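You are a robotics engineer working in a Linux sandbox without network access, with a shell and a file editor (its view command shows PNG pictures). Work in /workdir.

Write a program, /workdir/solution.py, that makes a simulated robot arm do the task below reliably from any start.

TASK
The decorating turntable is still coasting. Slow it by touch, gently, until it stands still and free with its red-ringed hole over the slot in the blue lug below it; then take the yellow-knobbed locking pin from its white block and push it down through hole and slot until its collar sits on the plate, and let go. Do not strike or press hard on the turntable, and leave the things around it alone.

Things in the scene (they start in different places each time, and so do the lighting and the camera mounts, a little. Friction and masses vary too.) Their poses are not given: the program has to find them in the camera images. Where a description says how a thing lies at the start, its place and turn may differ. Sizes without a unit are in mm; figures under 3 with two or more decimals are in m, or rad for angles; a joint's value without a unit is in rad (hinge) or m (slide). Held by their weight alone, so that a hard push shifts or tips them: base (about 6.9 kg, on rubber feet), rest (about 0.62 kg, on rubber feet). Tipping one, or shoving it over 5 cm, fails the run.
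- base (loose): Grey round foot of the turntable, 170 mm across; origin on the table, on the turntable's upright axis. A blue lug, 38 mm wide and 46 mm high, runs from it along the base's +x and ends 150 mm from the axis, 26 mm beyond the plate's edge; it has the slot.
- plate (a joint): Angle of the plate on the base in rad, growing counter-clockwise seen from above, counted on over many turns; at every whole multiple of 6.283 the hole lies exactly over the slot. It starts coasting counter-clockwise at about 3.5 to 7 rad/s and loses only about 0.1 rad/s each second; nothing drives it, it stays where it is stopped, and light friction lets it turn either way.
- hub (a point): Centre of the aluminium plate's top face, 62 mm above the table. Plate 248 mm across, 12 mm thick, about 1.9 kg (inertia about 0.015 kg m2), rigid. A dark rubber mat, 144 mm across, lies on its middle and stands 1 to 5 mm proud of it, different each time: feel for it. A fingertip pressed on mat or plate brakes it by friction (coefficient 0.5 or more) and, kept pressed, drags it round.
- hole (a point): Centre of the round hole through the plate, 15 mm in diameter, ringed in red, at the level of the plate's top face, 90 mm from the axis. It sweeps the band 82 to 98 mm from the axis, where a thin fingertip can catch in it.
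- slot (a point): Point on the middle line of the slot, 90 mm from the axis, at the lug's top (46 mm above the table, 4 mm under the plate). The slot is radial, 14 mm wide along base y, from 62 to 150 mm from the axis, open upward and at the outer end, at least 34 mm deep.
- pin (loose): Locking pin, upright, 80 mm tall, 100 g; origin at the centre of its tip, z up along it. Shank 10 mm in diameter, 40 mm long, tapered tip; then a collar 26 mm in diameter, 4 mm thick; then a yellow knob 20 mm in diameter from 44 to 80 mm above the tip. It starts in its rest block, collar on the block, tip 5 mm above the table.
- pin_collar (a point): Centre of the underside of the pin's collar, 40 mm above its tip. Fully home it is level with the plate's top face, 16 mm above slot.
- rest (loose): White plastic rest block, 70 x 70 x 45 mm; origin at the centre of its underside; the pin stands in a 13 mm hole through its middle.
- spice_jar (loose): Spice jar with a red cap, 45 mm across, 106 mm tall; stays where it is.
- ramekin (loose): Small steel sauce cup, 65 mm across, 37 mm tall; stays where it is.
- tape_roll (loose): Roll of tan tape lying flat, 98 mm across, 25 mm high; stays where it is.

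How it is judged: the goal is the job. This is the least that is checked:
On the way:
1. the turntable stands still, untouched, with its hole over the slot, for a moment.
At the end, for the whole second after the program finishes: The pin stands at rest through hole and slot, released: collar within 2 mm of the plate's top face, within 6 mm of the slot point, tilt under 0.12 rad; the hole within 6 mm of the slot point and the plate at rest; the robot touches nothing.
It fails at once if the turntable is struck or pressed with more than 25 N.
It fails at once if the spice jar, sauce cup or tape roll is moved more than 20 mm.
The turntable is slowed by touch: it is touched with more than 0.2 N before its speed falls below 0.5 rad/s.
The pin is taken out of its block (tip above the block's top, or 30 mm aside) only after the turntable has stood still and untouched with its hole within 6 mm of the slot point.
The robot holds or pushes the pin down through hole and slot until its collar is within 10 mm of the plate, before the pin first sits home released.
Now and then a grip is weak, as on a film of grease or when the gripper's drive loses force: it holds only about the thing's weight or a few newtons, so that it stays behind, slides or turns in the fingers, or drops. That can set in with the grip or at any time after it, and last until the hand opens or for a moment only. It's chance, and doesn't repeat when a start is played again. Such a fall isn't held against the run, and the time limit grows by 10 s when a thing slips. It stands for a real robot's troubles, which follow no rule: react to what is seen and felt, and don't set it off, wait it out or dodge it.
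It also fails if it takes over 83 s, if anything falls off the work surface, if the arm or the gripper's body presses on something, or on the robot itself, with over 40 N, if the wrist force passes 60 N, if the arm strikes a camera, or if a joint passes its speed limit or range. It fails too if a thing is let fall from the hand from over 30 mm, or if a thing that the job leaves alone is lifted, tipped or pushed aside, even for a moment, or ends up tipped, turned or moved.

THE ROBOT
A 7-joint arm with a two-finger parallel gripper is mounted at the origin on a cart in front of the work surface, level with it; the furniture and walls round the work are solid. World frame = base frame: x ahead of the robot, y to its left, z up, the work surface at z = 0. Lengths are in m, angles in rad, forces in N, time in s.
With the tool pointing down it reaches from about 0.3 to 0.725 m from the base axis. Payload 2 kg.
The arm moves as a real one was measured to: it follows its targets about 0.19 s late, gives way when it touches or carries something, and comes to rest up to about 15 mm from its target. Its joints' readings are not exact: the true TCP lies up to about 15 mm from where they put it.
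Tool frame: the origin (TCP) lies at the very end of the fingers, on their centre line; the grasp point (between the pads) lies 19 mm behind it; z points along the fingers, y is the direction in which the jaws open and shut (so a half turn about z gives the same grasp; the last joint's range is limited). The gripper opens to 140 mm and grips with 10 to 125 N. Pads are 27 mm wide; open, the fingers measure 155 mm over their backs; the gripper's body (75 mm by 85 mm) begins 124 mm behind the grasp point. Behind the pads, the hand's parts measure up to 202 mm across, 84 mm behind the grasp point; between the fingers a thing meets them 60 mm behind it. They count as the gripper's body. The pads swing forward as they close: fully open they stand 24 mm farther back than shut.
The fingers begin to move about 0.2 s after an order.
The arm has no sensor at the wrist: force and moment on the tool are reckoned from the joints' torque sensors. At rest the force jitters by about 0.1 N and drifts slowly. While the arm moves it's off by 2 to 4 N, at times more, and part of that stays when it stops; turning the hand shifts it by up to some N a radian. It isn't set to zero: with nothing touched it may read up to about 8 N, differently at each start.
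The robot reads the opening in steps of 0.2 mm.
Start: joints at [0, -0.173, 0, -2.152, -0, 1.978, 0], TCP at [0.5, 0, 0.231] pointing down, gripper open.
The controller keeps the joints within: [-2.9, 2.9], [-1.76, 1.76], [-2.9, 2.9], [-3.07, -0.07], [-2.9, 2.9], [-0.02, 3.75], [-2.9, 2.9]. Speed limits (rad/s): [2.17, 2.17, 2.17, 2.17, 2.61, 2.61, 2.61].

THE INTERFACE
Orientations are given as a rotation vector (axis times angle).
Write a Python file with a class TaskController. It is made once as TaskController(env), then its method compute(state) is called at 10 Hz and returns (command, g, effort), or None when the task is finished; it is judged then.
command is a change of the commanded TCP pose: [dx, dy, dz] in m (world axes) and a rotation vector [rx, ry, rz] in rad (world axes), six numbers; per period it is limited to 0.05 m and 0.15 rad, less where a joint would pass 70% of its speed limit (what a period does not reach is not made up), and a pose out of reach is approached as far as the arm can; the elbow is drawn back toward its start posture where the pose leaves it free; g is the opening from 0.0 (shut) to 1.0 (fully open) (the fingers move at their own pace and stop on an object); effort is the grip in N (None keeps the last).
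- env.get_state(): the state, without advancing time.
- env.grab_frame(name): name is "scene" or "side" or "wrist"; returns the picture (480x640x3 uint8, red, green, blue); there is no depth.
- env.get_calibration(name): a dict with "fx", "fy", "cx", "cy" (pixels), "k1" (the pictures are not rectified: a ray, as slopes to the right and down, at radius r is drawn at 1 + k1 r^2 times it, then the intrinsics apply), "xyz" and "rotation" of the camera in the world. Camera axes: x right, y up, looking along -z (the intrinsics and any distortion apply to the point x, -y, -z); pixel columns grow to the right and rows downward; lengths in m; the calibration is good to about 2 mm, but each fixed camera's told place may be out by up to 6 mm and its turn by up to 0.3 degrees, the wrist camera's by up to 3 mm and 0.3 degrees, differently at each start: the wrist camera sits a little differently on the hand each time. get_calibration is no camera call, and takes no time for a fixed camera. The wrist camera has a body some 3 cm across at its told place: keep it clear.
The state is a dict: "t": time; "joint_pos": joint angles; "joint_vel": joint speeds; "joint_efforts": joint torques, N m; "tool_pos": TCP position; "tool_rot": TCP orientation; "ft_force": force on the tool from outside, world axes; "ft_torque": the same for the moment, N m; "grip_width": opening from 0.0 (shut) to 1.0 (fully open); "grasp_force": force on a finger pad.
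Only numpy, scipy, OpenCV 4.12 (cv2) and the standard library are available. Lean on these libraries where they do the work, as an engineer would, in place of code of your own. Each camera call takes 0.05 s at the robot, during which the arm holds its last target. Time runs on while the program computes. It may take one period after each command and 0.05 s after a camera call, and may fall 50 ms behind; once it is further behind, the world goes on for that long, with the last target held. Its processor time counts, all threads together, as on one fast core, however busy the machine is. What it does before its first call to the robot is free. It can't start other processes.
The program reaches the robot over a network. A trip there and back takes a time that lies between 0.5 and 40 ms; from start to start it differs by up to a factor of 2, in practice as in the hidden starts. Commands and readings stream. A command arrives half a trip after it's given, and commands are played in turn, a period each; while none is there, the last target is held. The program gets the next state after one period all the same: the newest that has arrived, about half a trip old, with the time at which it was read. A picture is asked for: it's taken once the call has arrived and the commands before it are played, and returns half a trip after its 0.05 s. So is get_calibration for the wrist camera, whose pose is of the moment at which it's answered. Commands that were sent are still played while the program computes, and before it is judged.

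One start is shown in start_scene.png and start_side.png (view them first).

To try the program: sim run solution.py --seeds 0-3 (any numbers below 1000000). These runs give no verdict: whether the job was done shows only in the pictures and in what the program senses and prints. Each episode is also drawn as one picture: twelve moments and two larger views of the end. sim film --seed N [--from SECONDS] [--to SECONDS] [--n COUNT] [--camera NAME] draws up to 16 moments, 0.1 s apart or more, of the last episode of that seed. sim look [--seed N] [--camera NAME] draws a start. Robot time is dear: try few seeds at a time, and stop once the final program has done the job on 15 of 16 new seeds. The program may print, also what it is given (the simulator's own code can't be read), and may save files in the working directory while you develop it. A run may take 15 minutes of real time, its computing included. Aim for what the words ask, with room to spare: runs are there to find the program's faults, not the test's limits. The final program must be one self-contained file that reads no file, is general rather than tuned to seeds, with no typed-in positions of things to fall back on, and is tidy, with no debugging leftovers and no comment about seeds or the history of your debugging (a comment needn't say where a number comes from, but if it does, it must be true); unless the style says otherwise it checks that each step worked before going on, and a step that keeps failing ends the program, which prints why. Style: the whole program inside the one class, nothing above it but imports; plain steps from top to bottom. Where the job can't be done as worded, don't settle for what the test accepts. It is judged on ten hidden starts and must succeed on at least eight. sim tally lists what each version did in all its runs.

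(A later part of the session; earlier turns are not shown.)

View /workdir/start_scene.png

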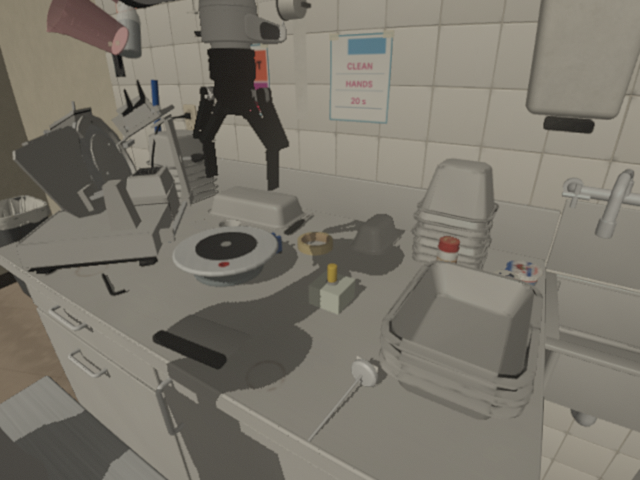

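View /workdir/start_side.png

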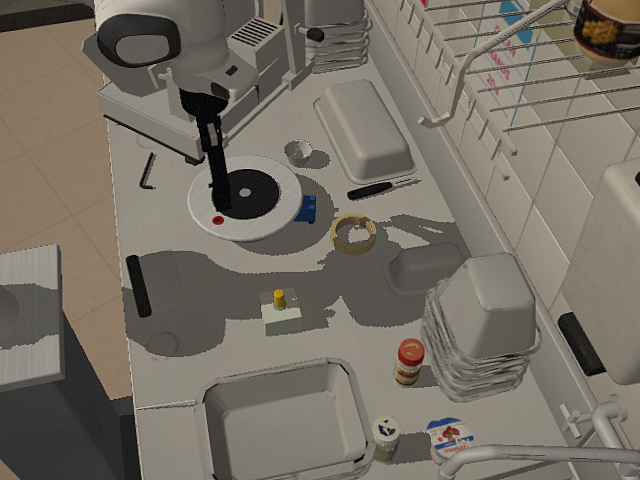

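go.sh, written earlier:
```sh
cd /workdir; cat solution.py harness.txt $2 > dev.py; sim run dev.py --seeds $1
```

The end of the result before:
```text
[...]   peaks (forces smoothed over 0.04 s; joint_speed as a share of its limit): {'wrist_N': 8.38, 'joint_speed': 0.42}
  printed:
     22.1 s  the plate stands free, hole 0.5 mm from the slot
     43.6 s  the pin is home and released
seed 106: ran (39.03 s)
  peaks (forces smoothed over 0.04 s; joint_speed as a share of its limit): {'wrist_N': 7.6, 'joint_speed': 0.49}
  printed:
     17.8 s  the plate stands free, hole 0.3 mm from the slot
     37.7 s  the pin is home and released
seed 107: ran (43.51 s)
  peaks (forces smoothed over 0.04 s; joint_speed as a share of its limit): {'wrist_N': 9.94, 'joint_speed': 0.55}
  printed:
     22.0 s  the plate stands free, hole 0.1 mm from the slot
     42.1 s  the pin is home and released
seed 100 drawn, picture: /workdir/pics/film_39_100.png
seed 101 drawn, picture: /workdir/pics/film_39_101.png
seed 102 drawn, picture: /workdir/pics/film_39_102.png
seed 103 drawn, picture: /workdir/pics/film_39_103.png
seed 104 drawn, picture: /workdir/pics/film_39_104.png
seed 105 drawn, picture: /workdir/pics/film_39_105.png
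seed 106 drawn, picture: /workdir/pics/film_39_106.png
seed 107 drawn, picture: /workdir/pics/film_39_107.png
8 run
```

```bash
cd /workdir; sim run solution.py --seeds 108-115 | grep -v drawn; python3 - <<'E'
import cv2,glob,numpy as np
W=[];S=[]
for s in range(100,116):
    im=cv2.imread(sorted(glob.glob(f'pics/film_*_{s}.png'))[-1]); h=im.shape[0]
    w=cv2.resize(im[h-450+120:h-450+330,200:420],(480,458),interpolation=cv2.INTER_CUBIC); cv2.putText(w,str(s),(5,25),0,.8,(0,0,255),2); W.append(w)
    t=cv2.resize(im[h-450:,600:],(480,360),interpolation=cv2.INTER_AREA); cv2.putText(t,str(s),(5,45),0,.8,(0,0,255),2); S.append(t)
for n,L in (('m1',W),('m2',S)): cv2.imwrite(n+'.png',np.vstack([np.hstack(L[i:i+4]) for i in range(0,16,4)]))
E
```

View /workdir/m1.png

View /workdir/m2.png

```text
seed 108: ran (41.02 s)
  peaks (forces smoothed over 0.04 s; joint_speed as a share of its limit): {'wrist_N': 8.62, 'joint_speed': 0.45}
  printed:
     19.2 s  the plate stands free, hole 0.5 mm from the slot
     39.7 s  the pin is home and released
seed 109: ran (40.73 s)
  peaks (forces smoothed over 0.04 s; joint_speed as a share of its limit): {'wrist_N': 6.97, 'joint_speed': 0.55}
  printed:
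     18.6 s  the plate stands free, hole 0.0 mm from the slot
     39.4 s  the pin is home and released
seed 110: ran (40.99 s)
  peaks (forces smoothed over 0.04 s; joint_speed as a share of its limit): {'wrist_N': 7.81, 'joint_speed': 0.48}
  printed:
     19.7 s  the plate stands free, hole 0.4 mm from the slot
     39.6 s  the pin is home and released
seed 111: ran (41.89 s)
  peaks (forces smoothed over 0.04 s; joint_speed as a share of its limit): {'wrist_N': 8.76, 'joint_speed': 0.51}
  printed:
     20.4 s  the plate stands free, hole 0.2 mm from the slot
     40.5 s  the pin is home and released
seed 112: ran (39.75 s)
  peaks (forces smoothed over 0.04 s; joint_speed as a share of its limit): {'wrist_N': 8.69, 'joint_speed': 0.23}
  printed:
     18.4 s  the plate stands free, hole 1.5 mm from the slot
     38.4 s  the pin is home and released
seed 113: ran (38.62 s)
  peaks (forces smoothed over 0.04 s; joint_speed as a share of its limit): {'wrist_N': 8.69, 'joint_speed': 0.5}
  printed:
     17.2 s  the plate stands free, hole 0.2 mm from the slot
     37.3 s  the pin is home and released
seed 114: ran (32.21 s)
  peaks (forces smoothed over 0.04 s; joint_speed as a share of its limit): {'wrist_N': 9.46, 'joint_speed': 0.43}
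  printed:
     11.6 s  the plate stands free, hole 0.9 mm from the slot
     30.9 s  the pin is home and released
seed 115: ran (40.38 s)
  peaks (forces smoothed over 0.04 s; joint_speed as a share of its limit): {'wrist_N': 10.08, 'joint_speed': 0.39}
  printed:
     19.8 s  the plate stands free, hole 1.2 mm from the slot
     39.0 s  the pin is home and released
8 run
```

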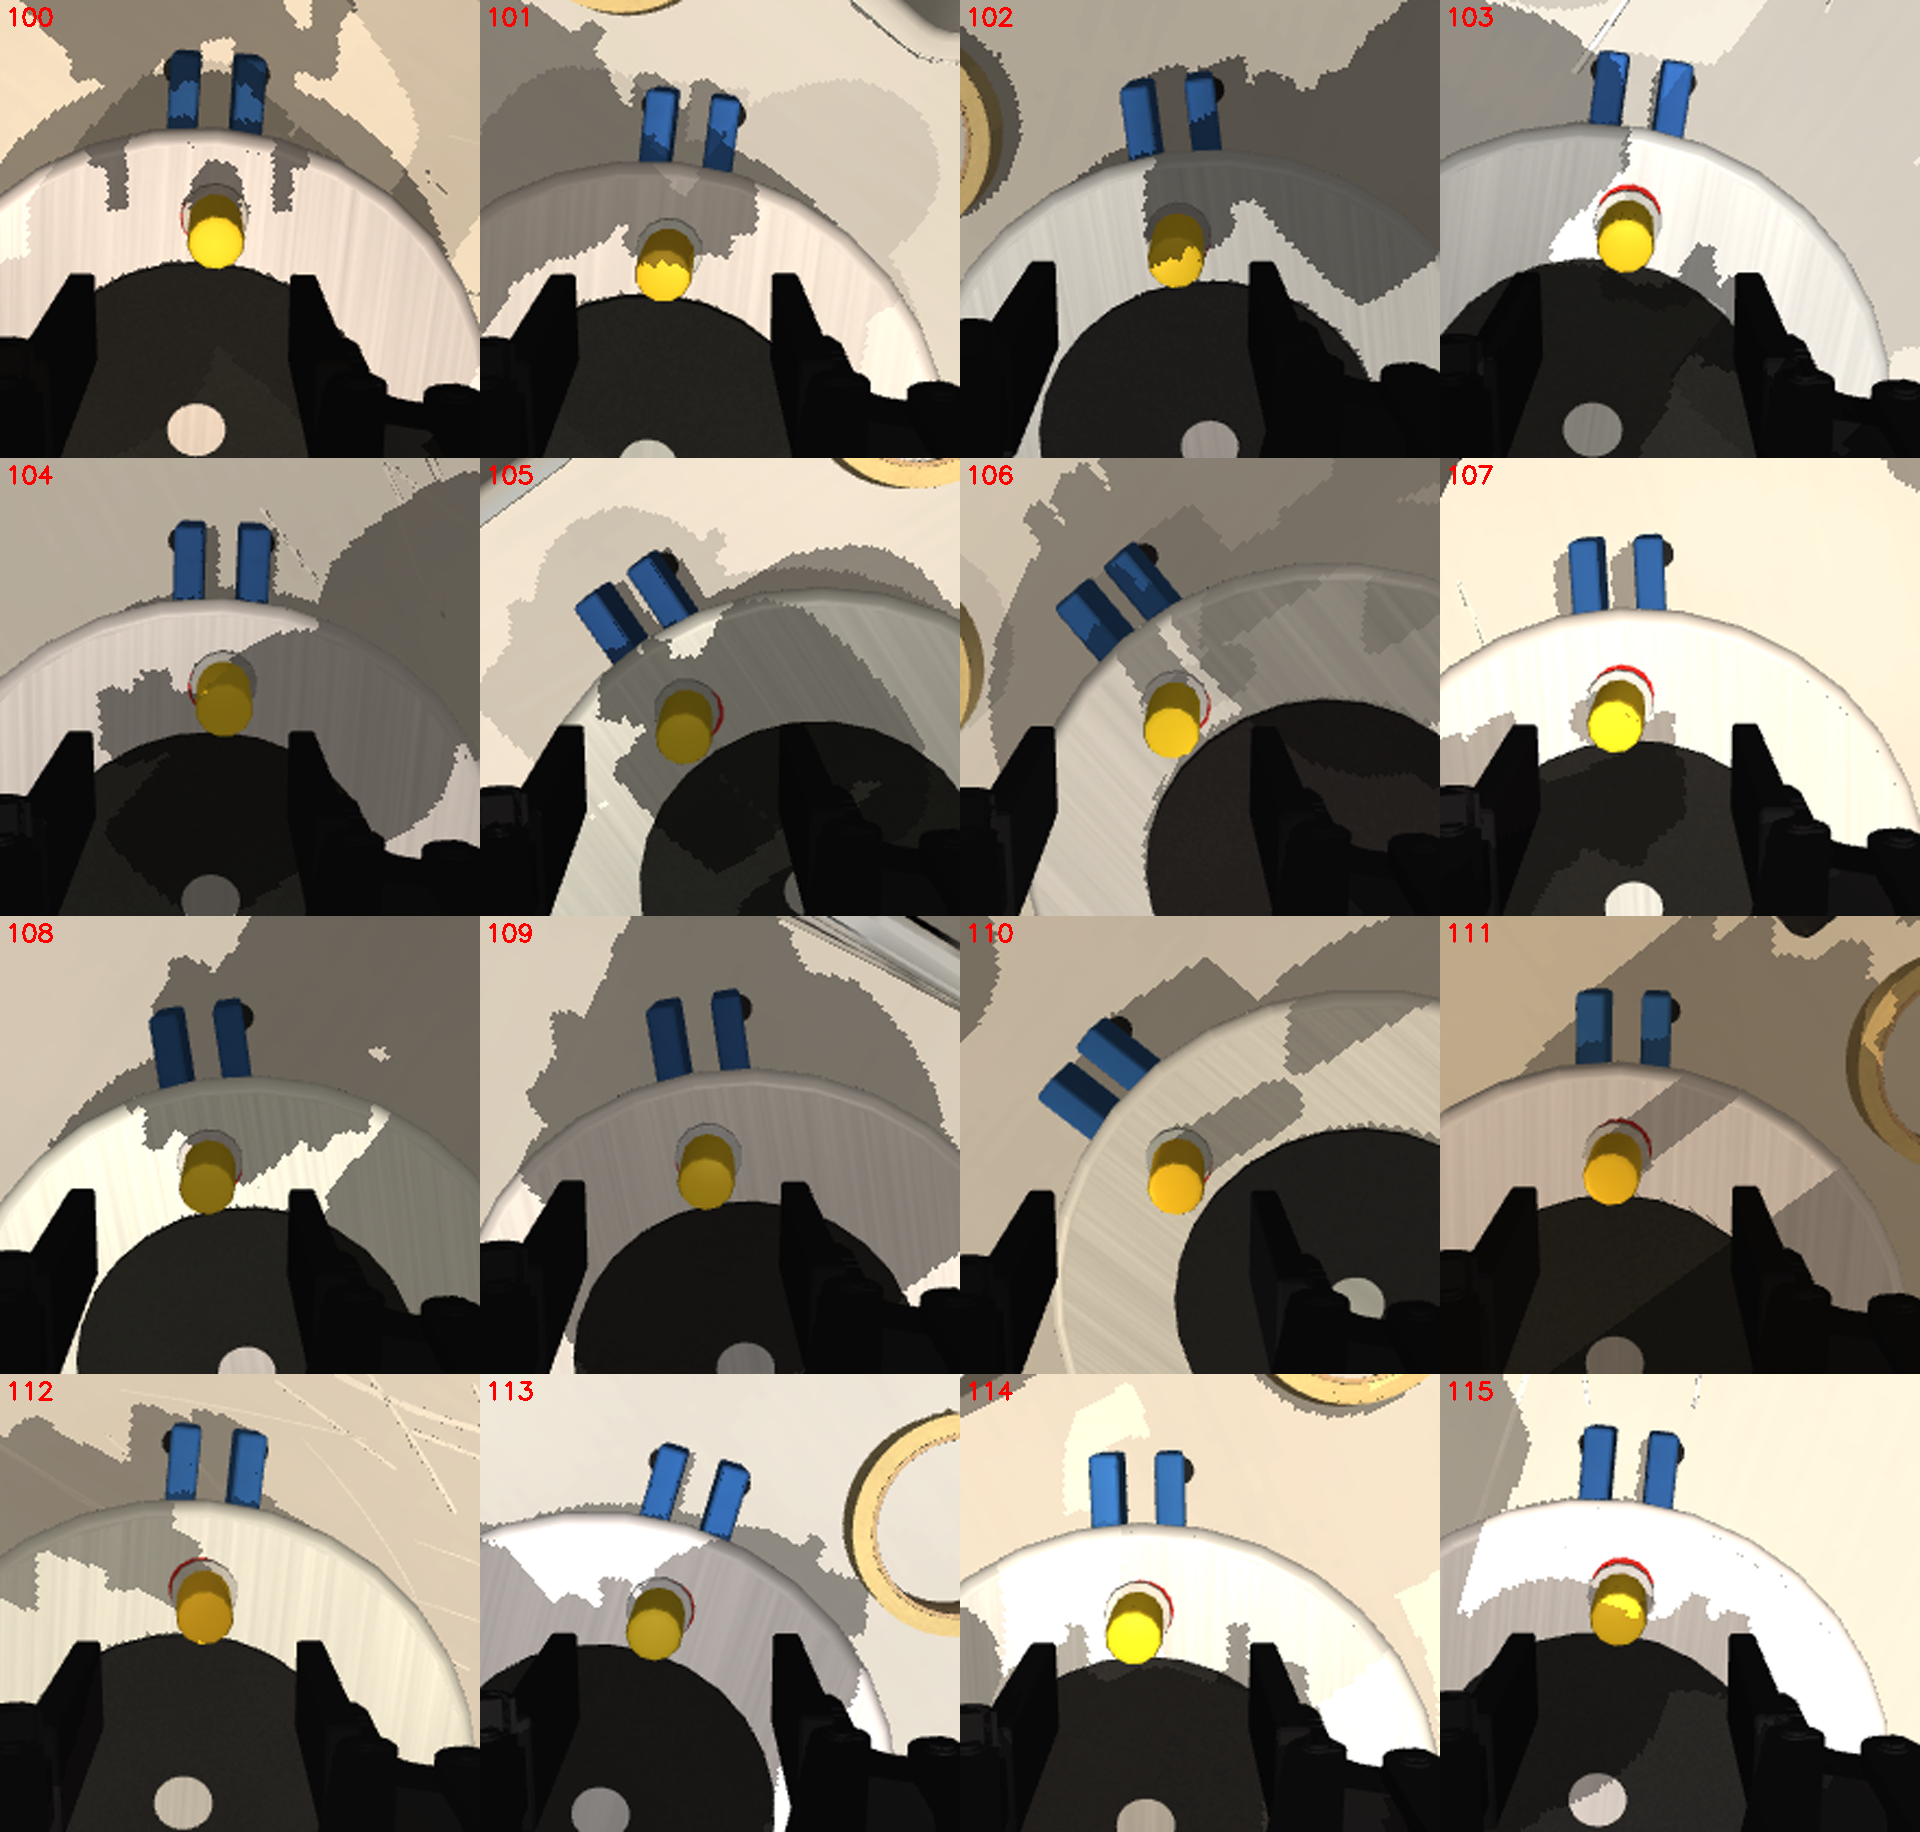

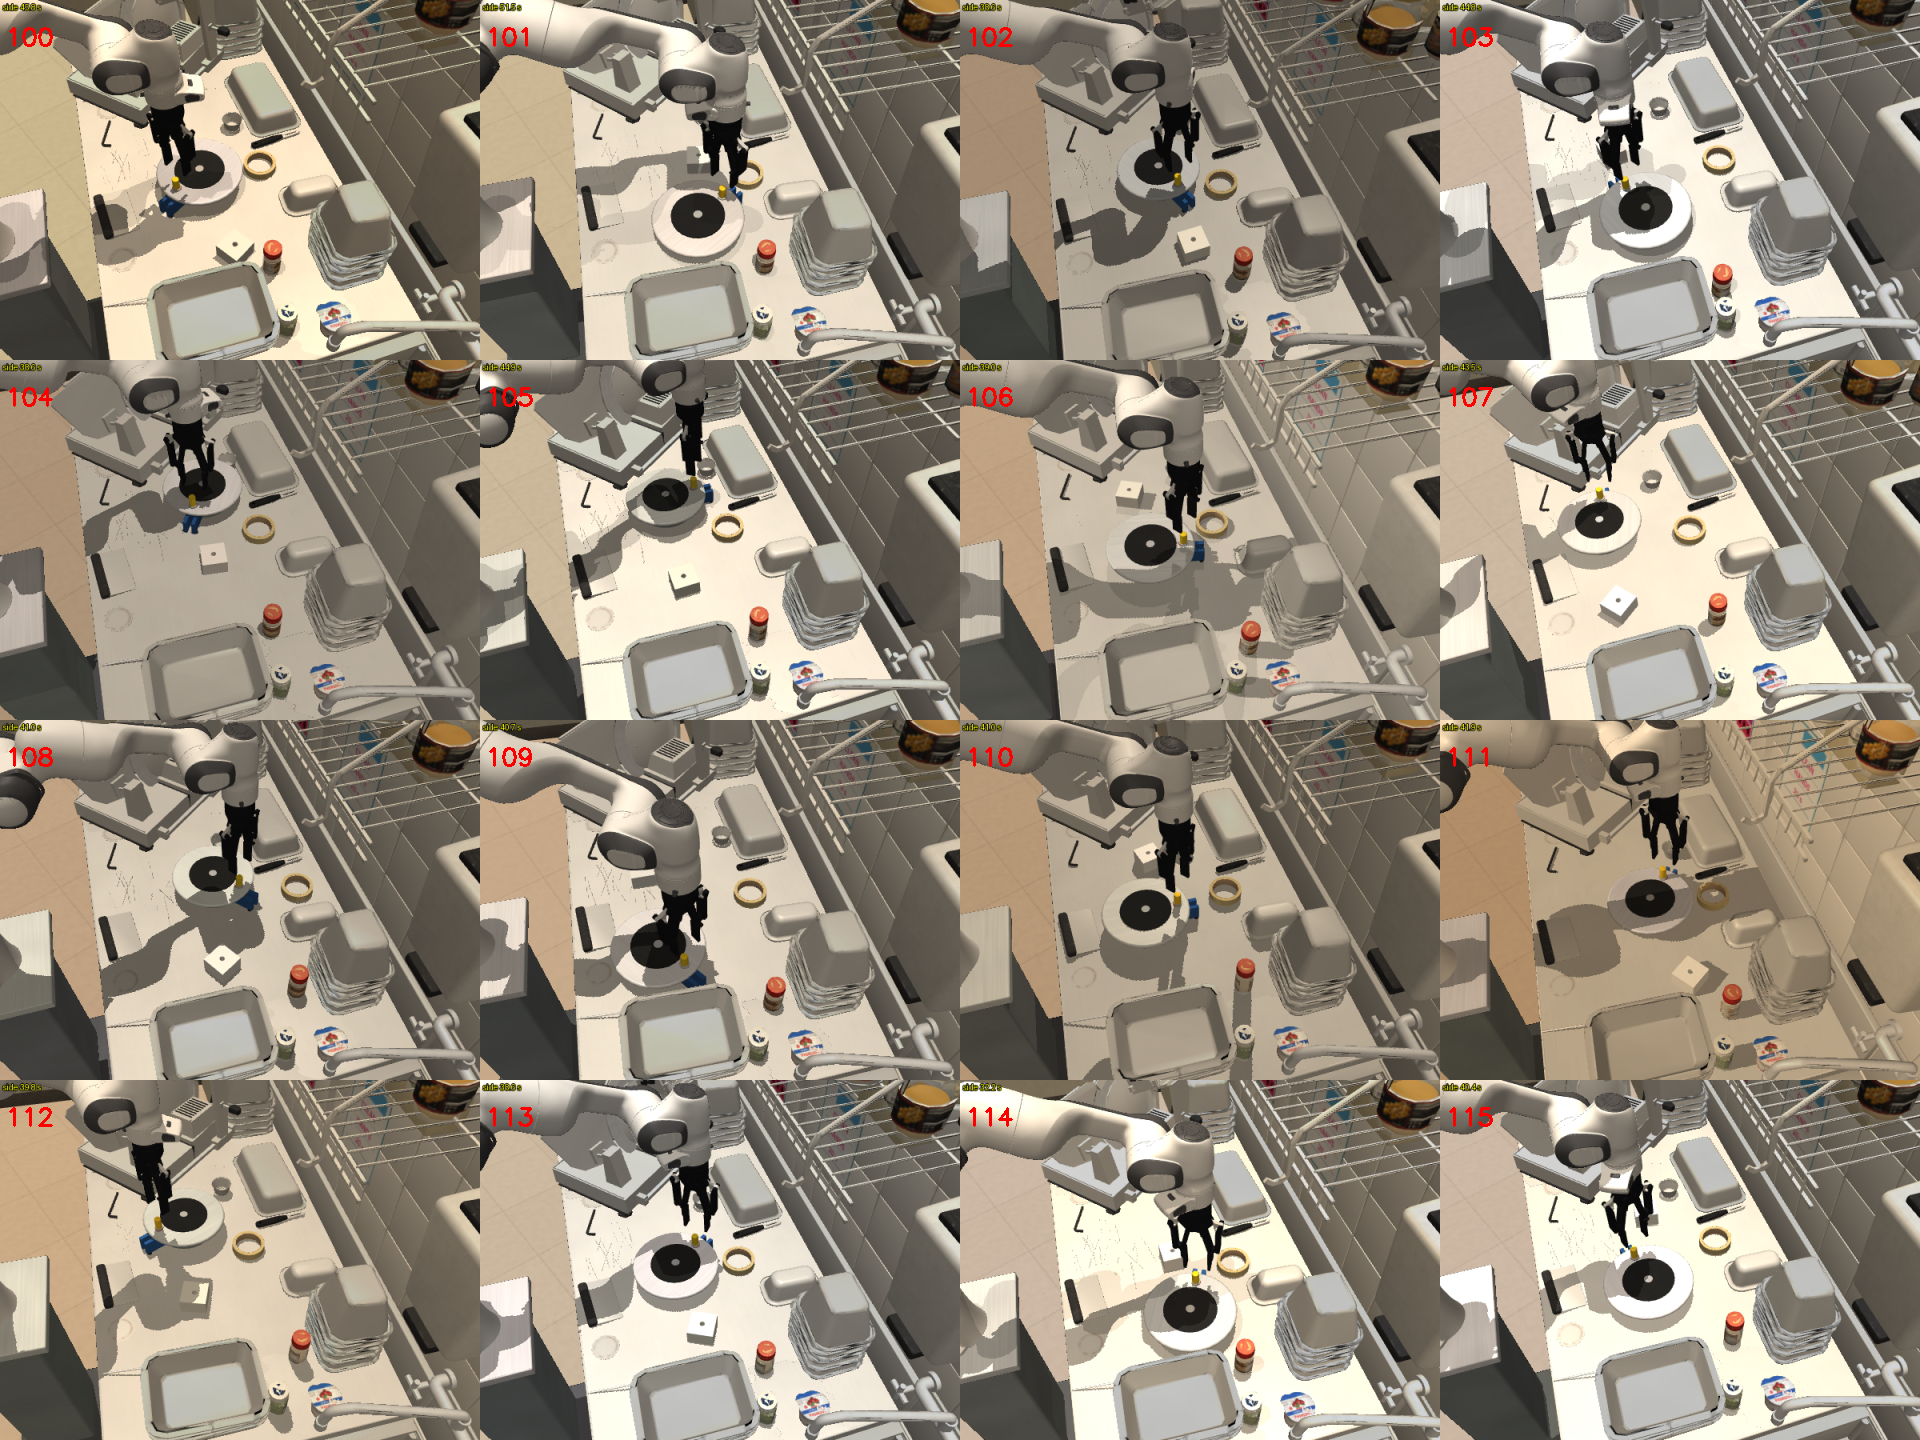

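```bash
cd /workdir; sim tally | tail -8; rm -rf d __pycache__ dev.py probe.py noted.py ed.py ev.py lib.py ident.py simc.py mont.py go.sh *.txt m1.png m2.png; ls; grep -n -i -E "seed|debug|open\(|pickle" solution.py; wc -l solution.py
```

```text
version 12, dev.py: 1 runs, on seeds 7; peak wrist force 14 N, highest fall 61 mm, largest shift of a thing to be left alone 261 mm
version 13, dev.py: 1 runs, on seeds 6; peak wrist force 10 N, highest fall 78 mm, largest shift of a thing to be left alone 0 mm
version 14, dev.py: 1 runs, on seeds 7; peak wrist force 8 N, highest fall 58 mm, largest shift of a thing to be left alone 0 mm
version 15, dev.py: 2 runs, on seeds 8-9; peak wrist force 10 N, highest fall 45 mm, largest shift of a thing to be left alone 0 mm
version 16, dev.py: 8 runs, on seeds 9-16; peak wrist force 11 N, highest fall 0 mm, largest shift of a thing to be left alone 2 mm
version 17, dev.py: 1 runs, on seeds 17; peak wrist force 10 N, highest fall 29 mm, largest shift of a thing to be left alone 0 mm
version 18, dev.py: 1 runs, on seeds 19; peak wrist force 6 N, highest fall 14 mm, largest shift of a thing to be left alone 2 mm
version 19, solution.py as it stands: 16 runs, on seeds 100-115; peak wrist force 10 N, highest fall 0 mm, largest shift of a thing to be left alone 1 mm
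pics
solution.py
start_scene.png
start_side.png
906 solution.py
```

```bash
cd /workdir; sim tally; ls; python3 -m py_compile solution.py && echo ok; rm -rf __pycache__; head -20 solution.py
```

```text
versions 1-7: 12 runs
version 8, dev.py: 1 runs, on seeds 4; peak wrist force 8 N, highest fall 31 mm, largest shift of a thing to be left alone 0 mm
version 9, dev.py: 1 runs, on seeds 1; peak wrist force 10 N, highest fall 42 mm, largest shift of a thing to be left alone 0 mm
version 10, dev.py: 1 runs, on seeds 6; peak wrist force 10 N, highest fall 52 mm, largest shift of a thing to be left alone 5 mm
version 11, dev.py: 1 runs, on seeds 6; peak wrist force 9 N, highest fall 52 mm, largest shift of a thing to be left alone 5 mm
version 12, dev.py: 1 runs, on seeds 7; peak wrist force 14 N, highest fall 61 mm, largest shift of a thing to be left alone 261 mm
version 13, dev.py: 1 runs, on seeds 6; peak wrist force 10 N, highest fall 78 mm, largest shift of a thing to be left alone 0 mm
version 14, dev.py: 1 runs, on seeds 7; peak wrist force 8 N, highest fall 58 mm, largest shift of a thing to be left alone 0 mm
version 15, dev.py: 2 runs, on seeds 8-9; peak wrist force 10 N, highest fall 45 mm, largest shift of a thing to be left alone 0 mm
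version 16, dev.py: 8 runs, on seeds 9-16; peak wrist force 11 N, highest fall 0 mm, largest shift of a thing to be left alone 2 mm
version 17, dev.py: 1 runs, on seeds 17; peak wrist force 10 N, highest fall 29 mm, largest shift of a thing to be left alone 0 mm
version 18, dev.py: 1 runs, on seeds 19; peak wrist force 6 N, highest fall 14 mm, largest shift of a thing to be left alone 2 mm
version 19, solution.py as it stands: 16 runs, on seeds 100-115; peak wrist force 10 N, highest fall 0 mm, largest shift of a thing to be left alone 1 mm
pics
solution.py
start_scene.png
start_side.png
ok
import cv2
import numpy as np
from scipy.optimize import least_squares
from scipy.spatial.transform import Rotation


class TaskController:
    """Brakes the turntable, turns its hole over the slot and locks it with the pin.

    The steps are generators that yield one command per period; job() lists them.
    Places are kept in the frame of the joint readings, as the wrist camera sees
    them, so that most of the readings' error cancels. The fixed cameras only
    say roughly where to look. The hand's attitude is (yaw, pitch): at yaw 0 the
    wrist camera is on the robot's side, and a positive pitch tips the fingers
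    toward the camera's side. A pin pose is (centre of the knob, axis tip to knob).
    """

    UP = np.array([0.0, 0.0, 1.0])
    MAT_R, PLATE_R, HOLE_R = 0.072, 0.124, 0.090
    PLATE_Z, MAT_PROUD, BLOCK_Z = 0.062, 0.003, 0.045
```

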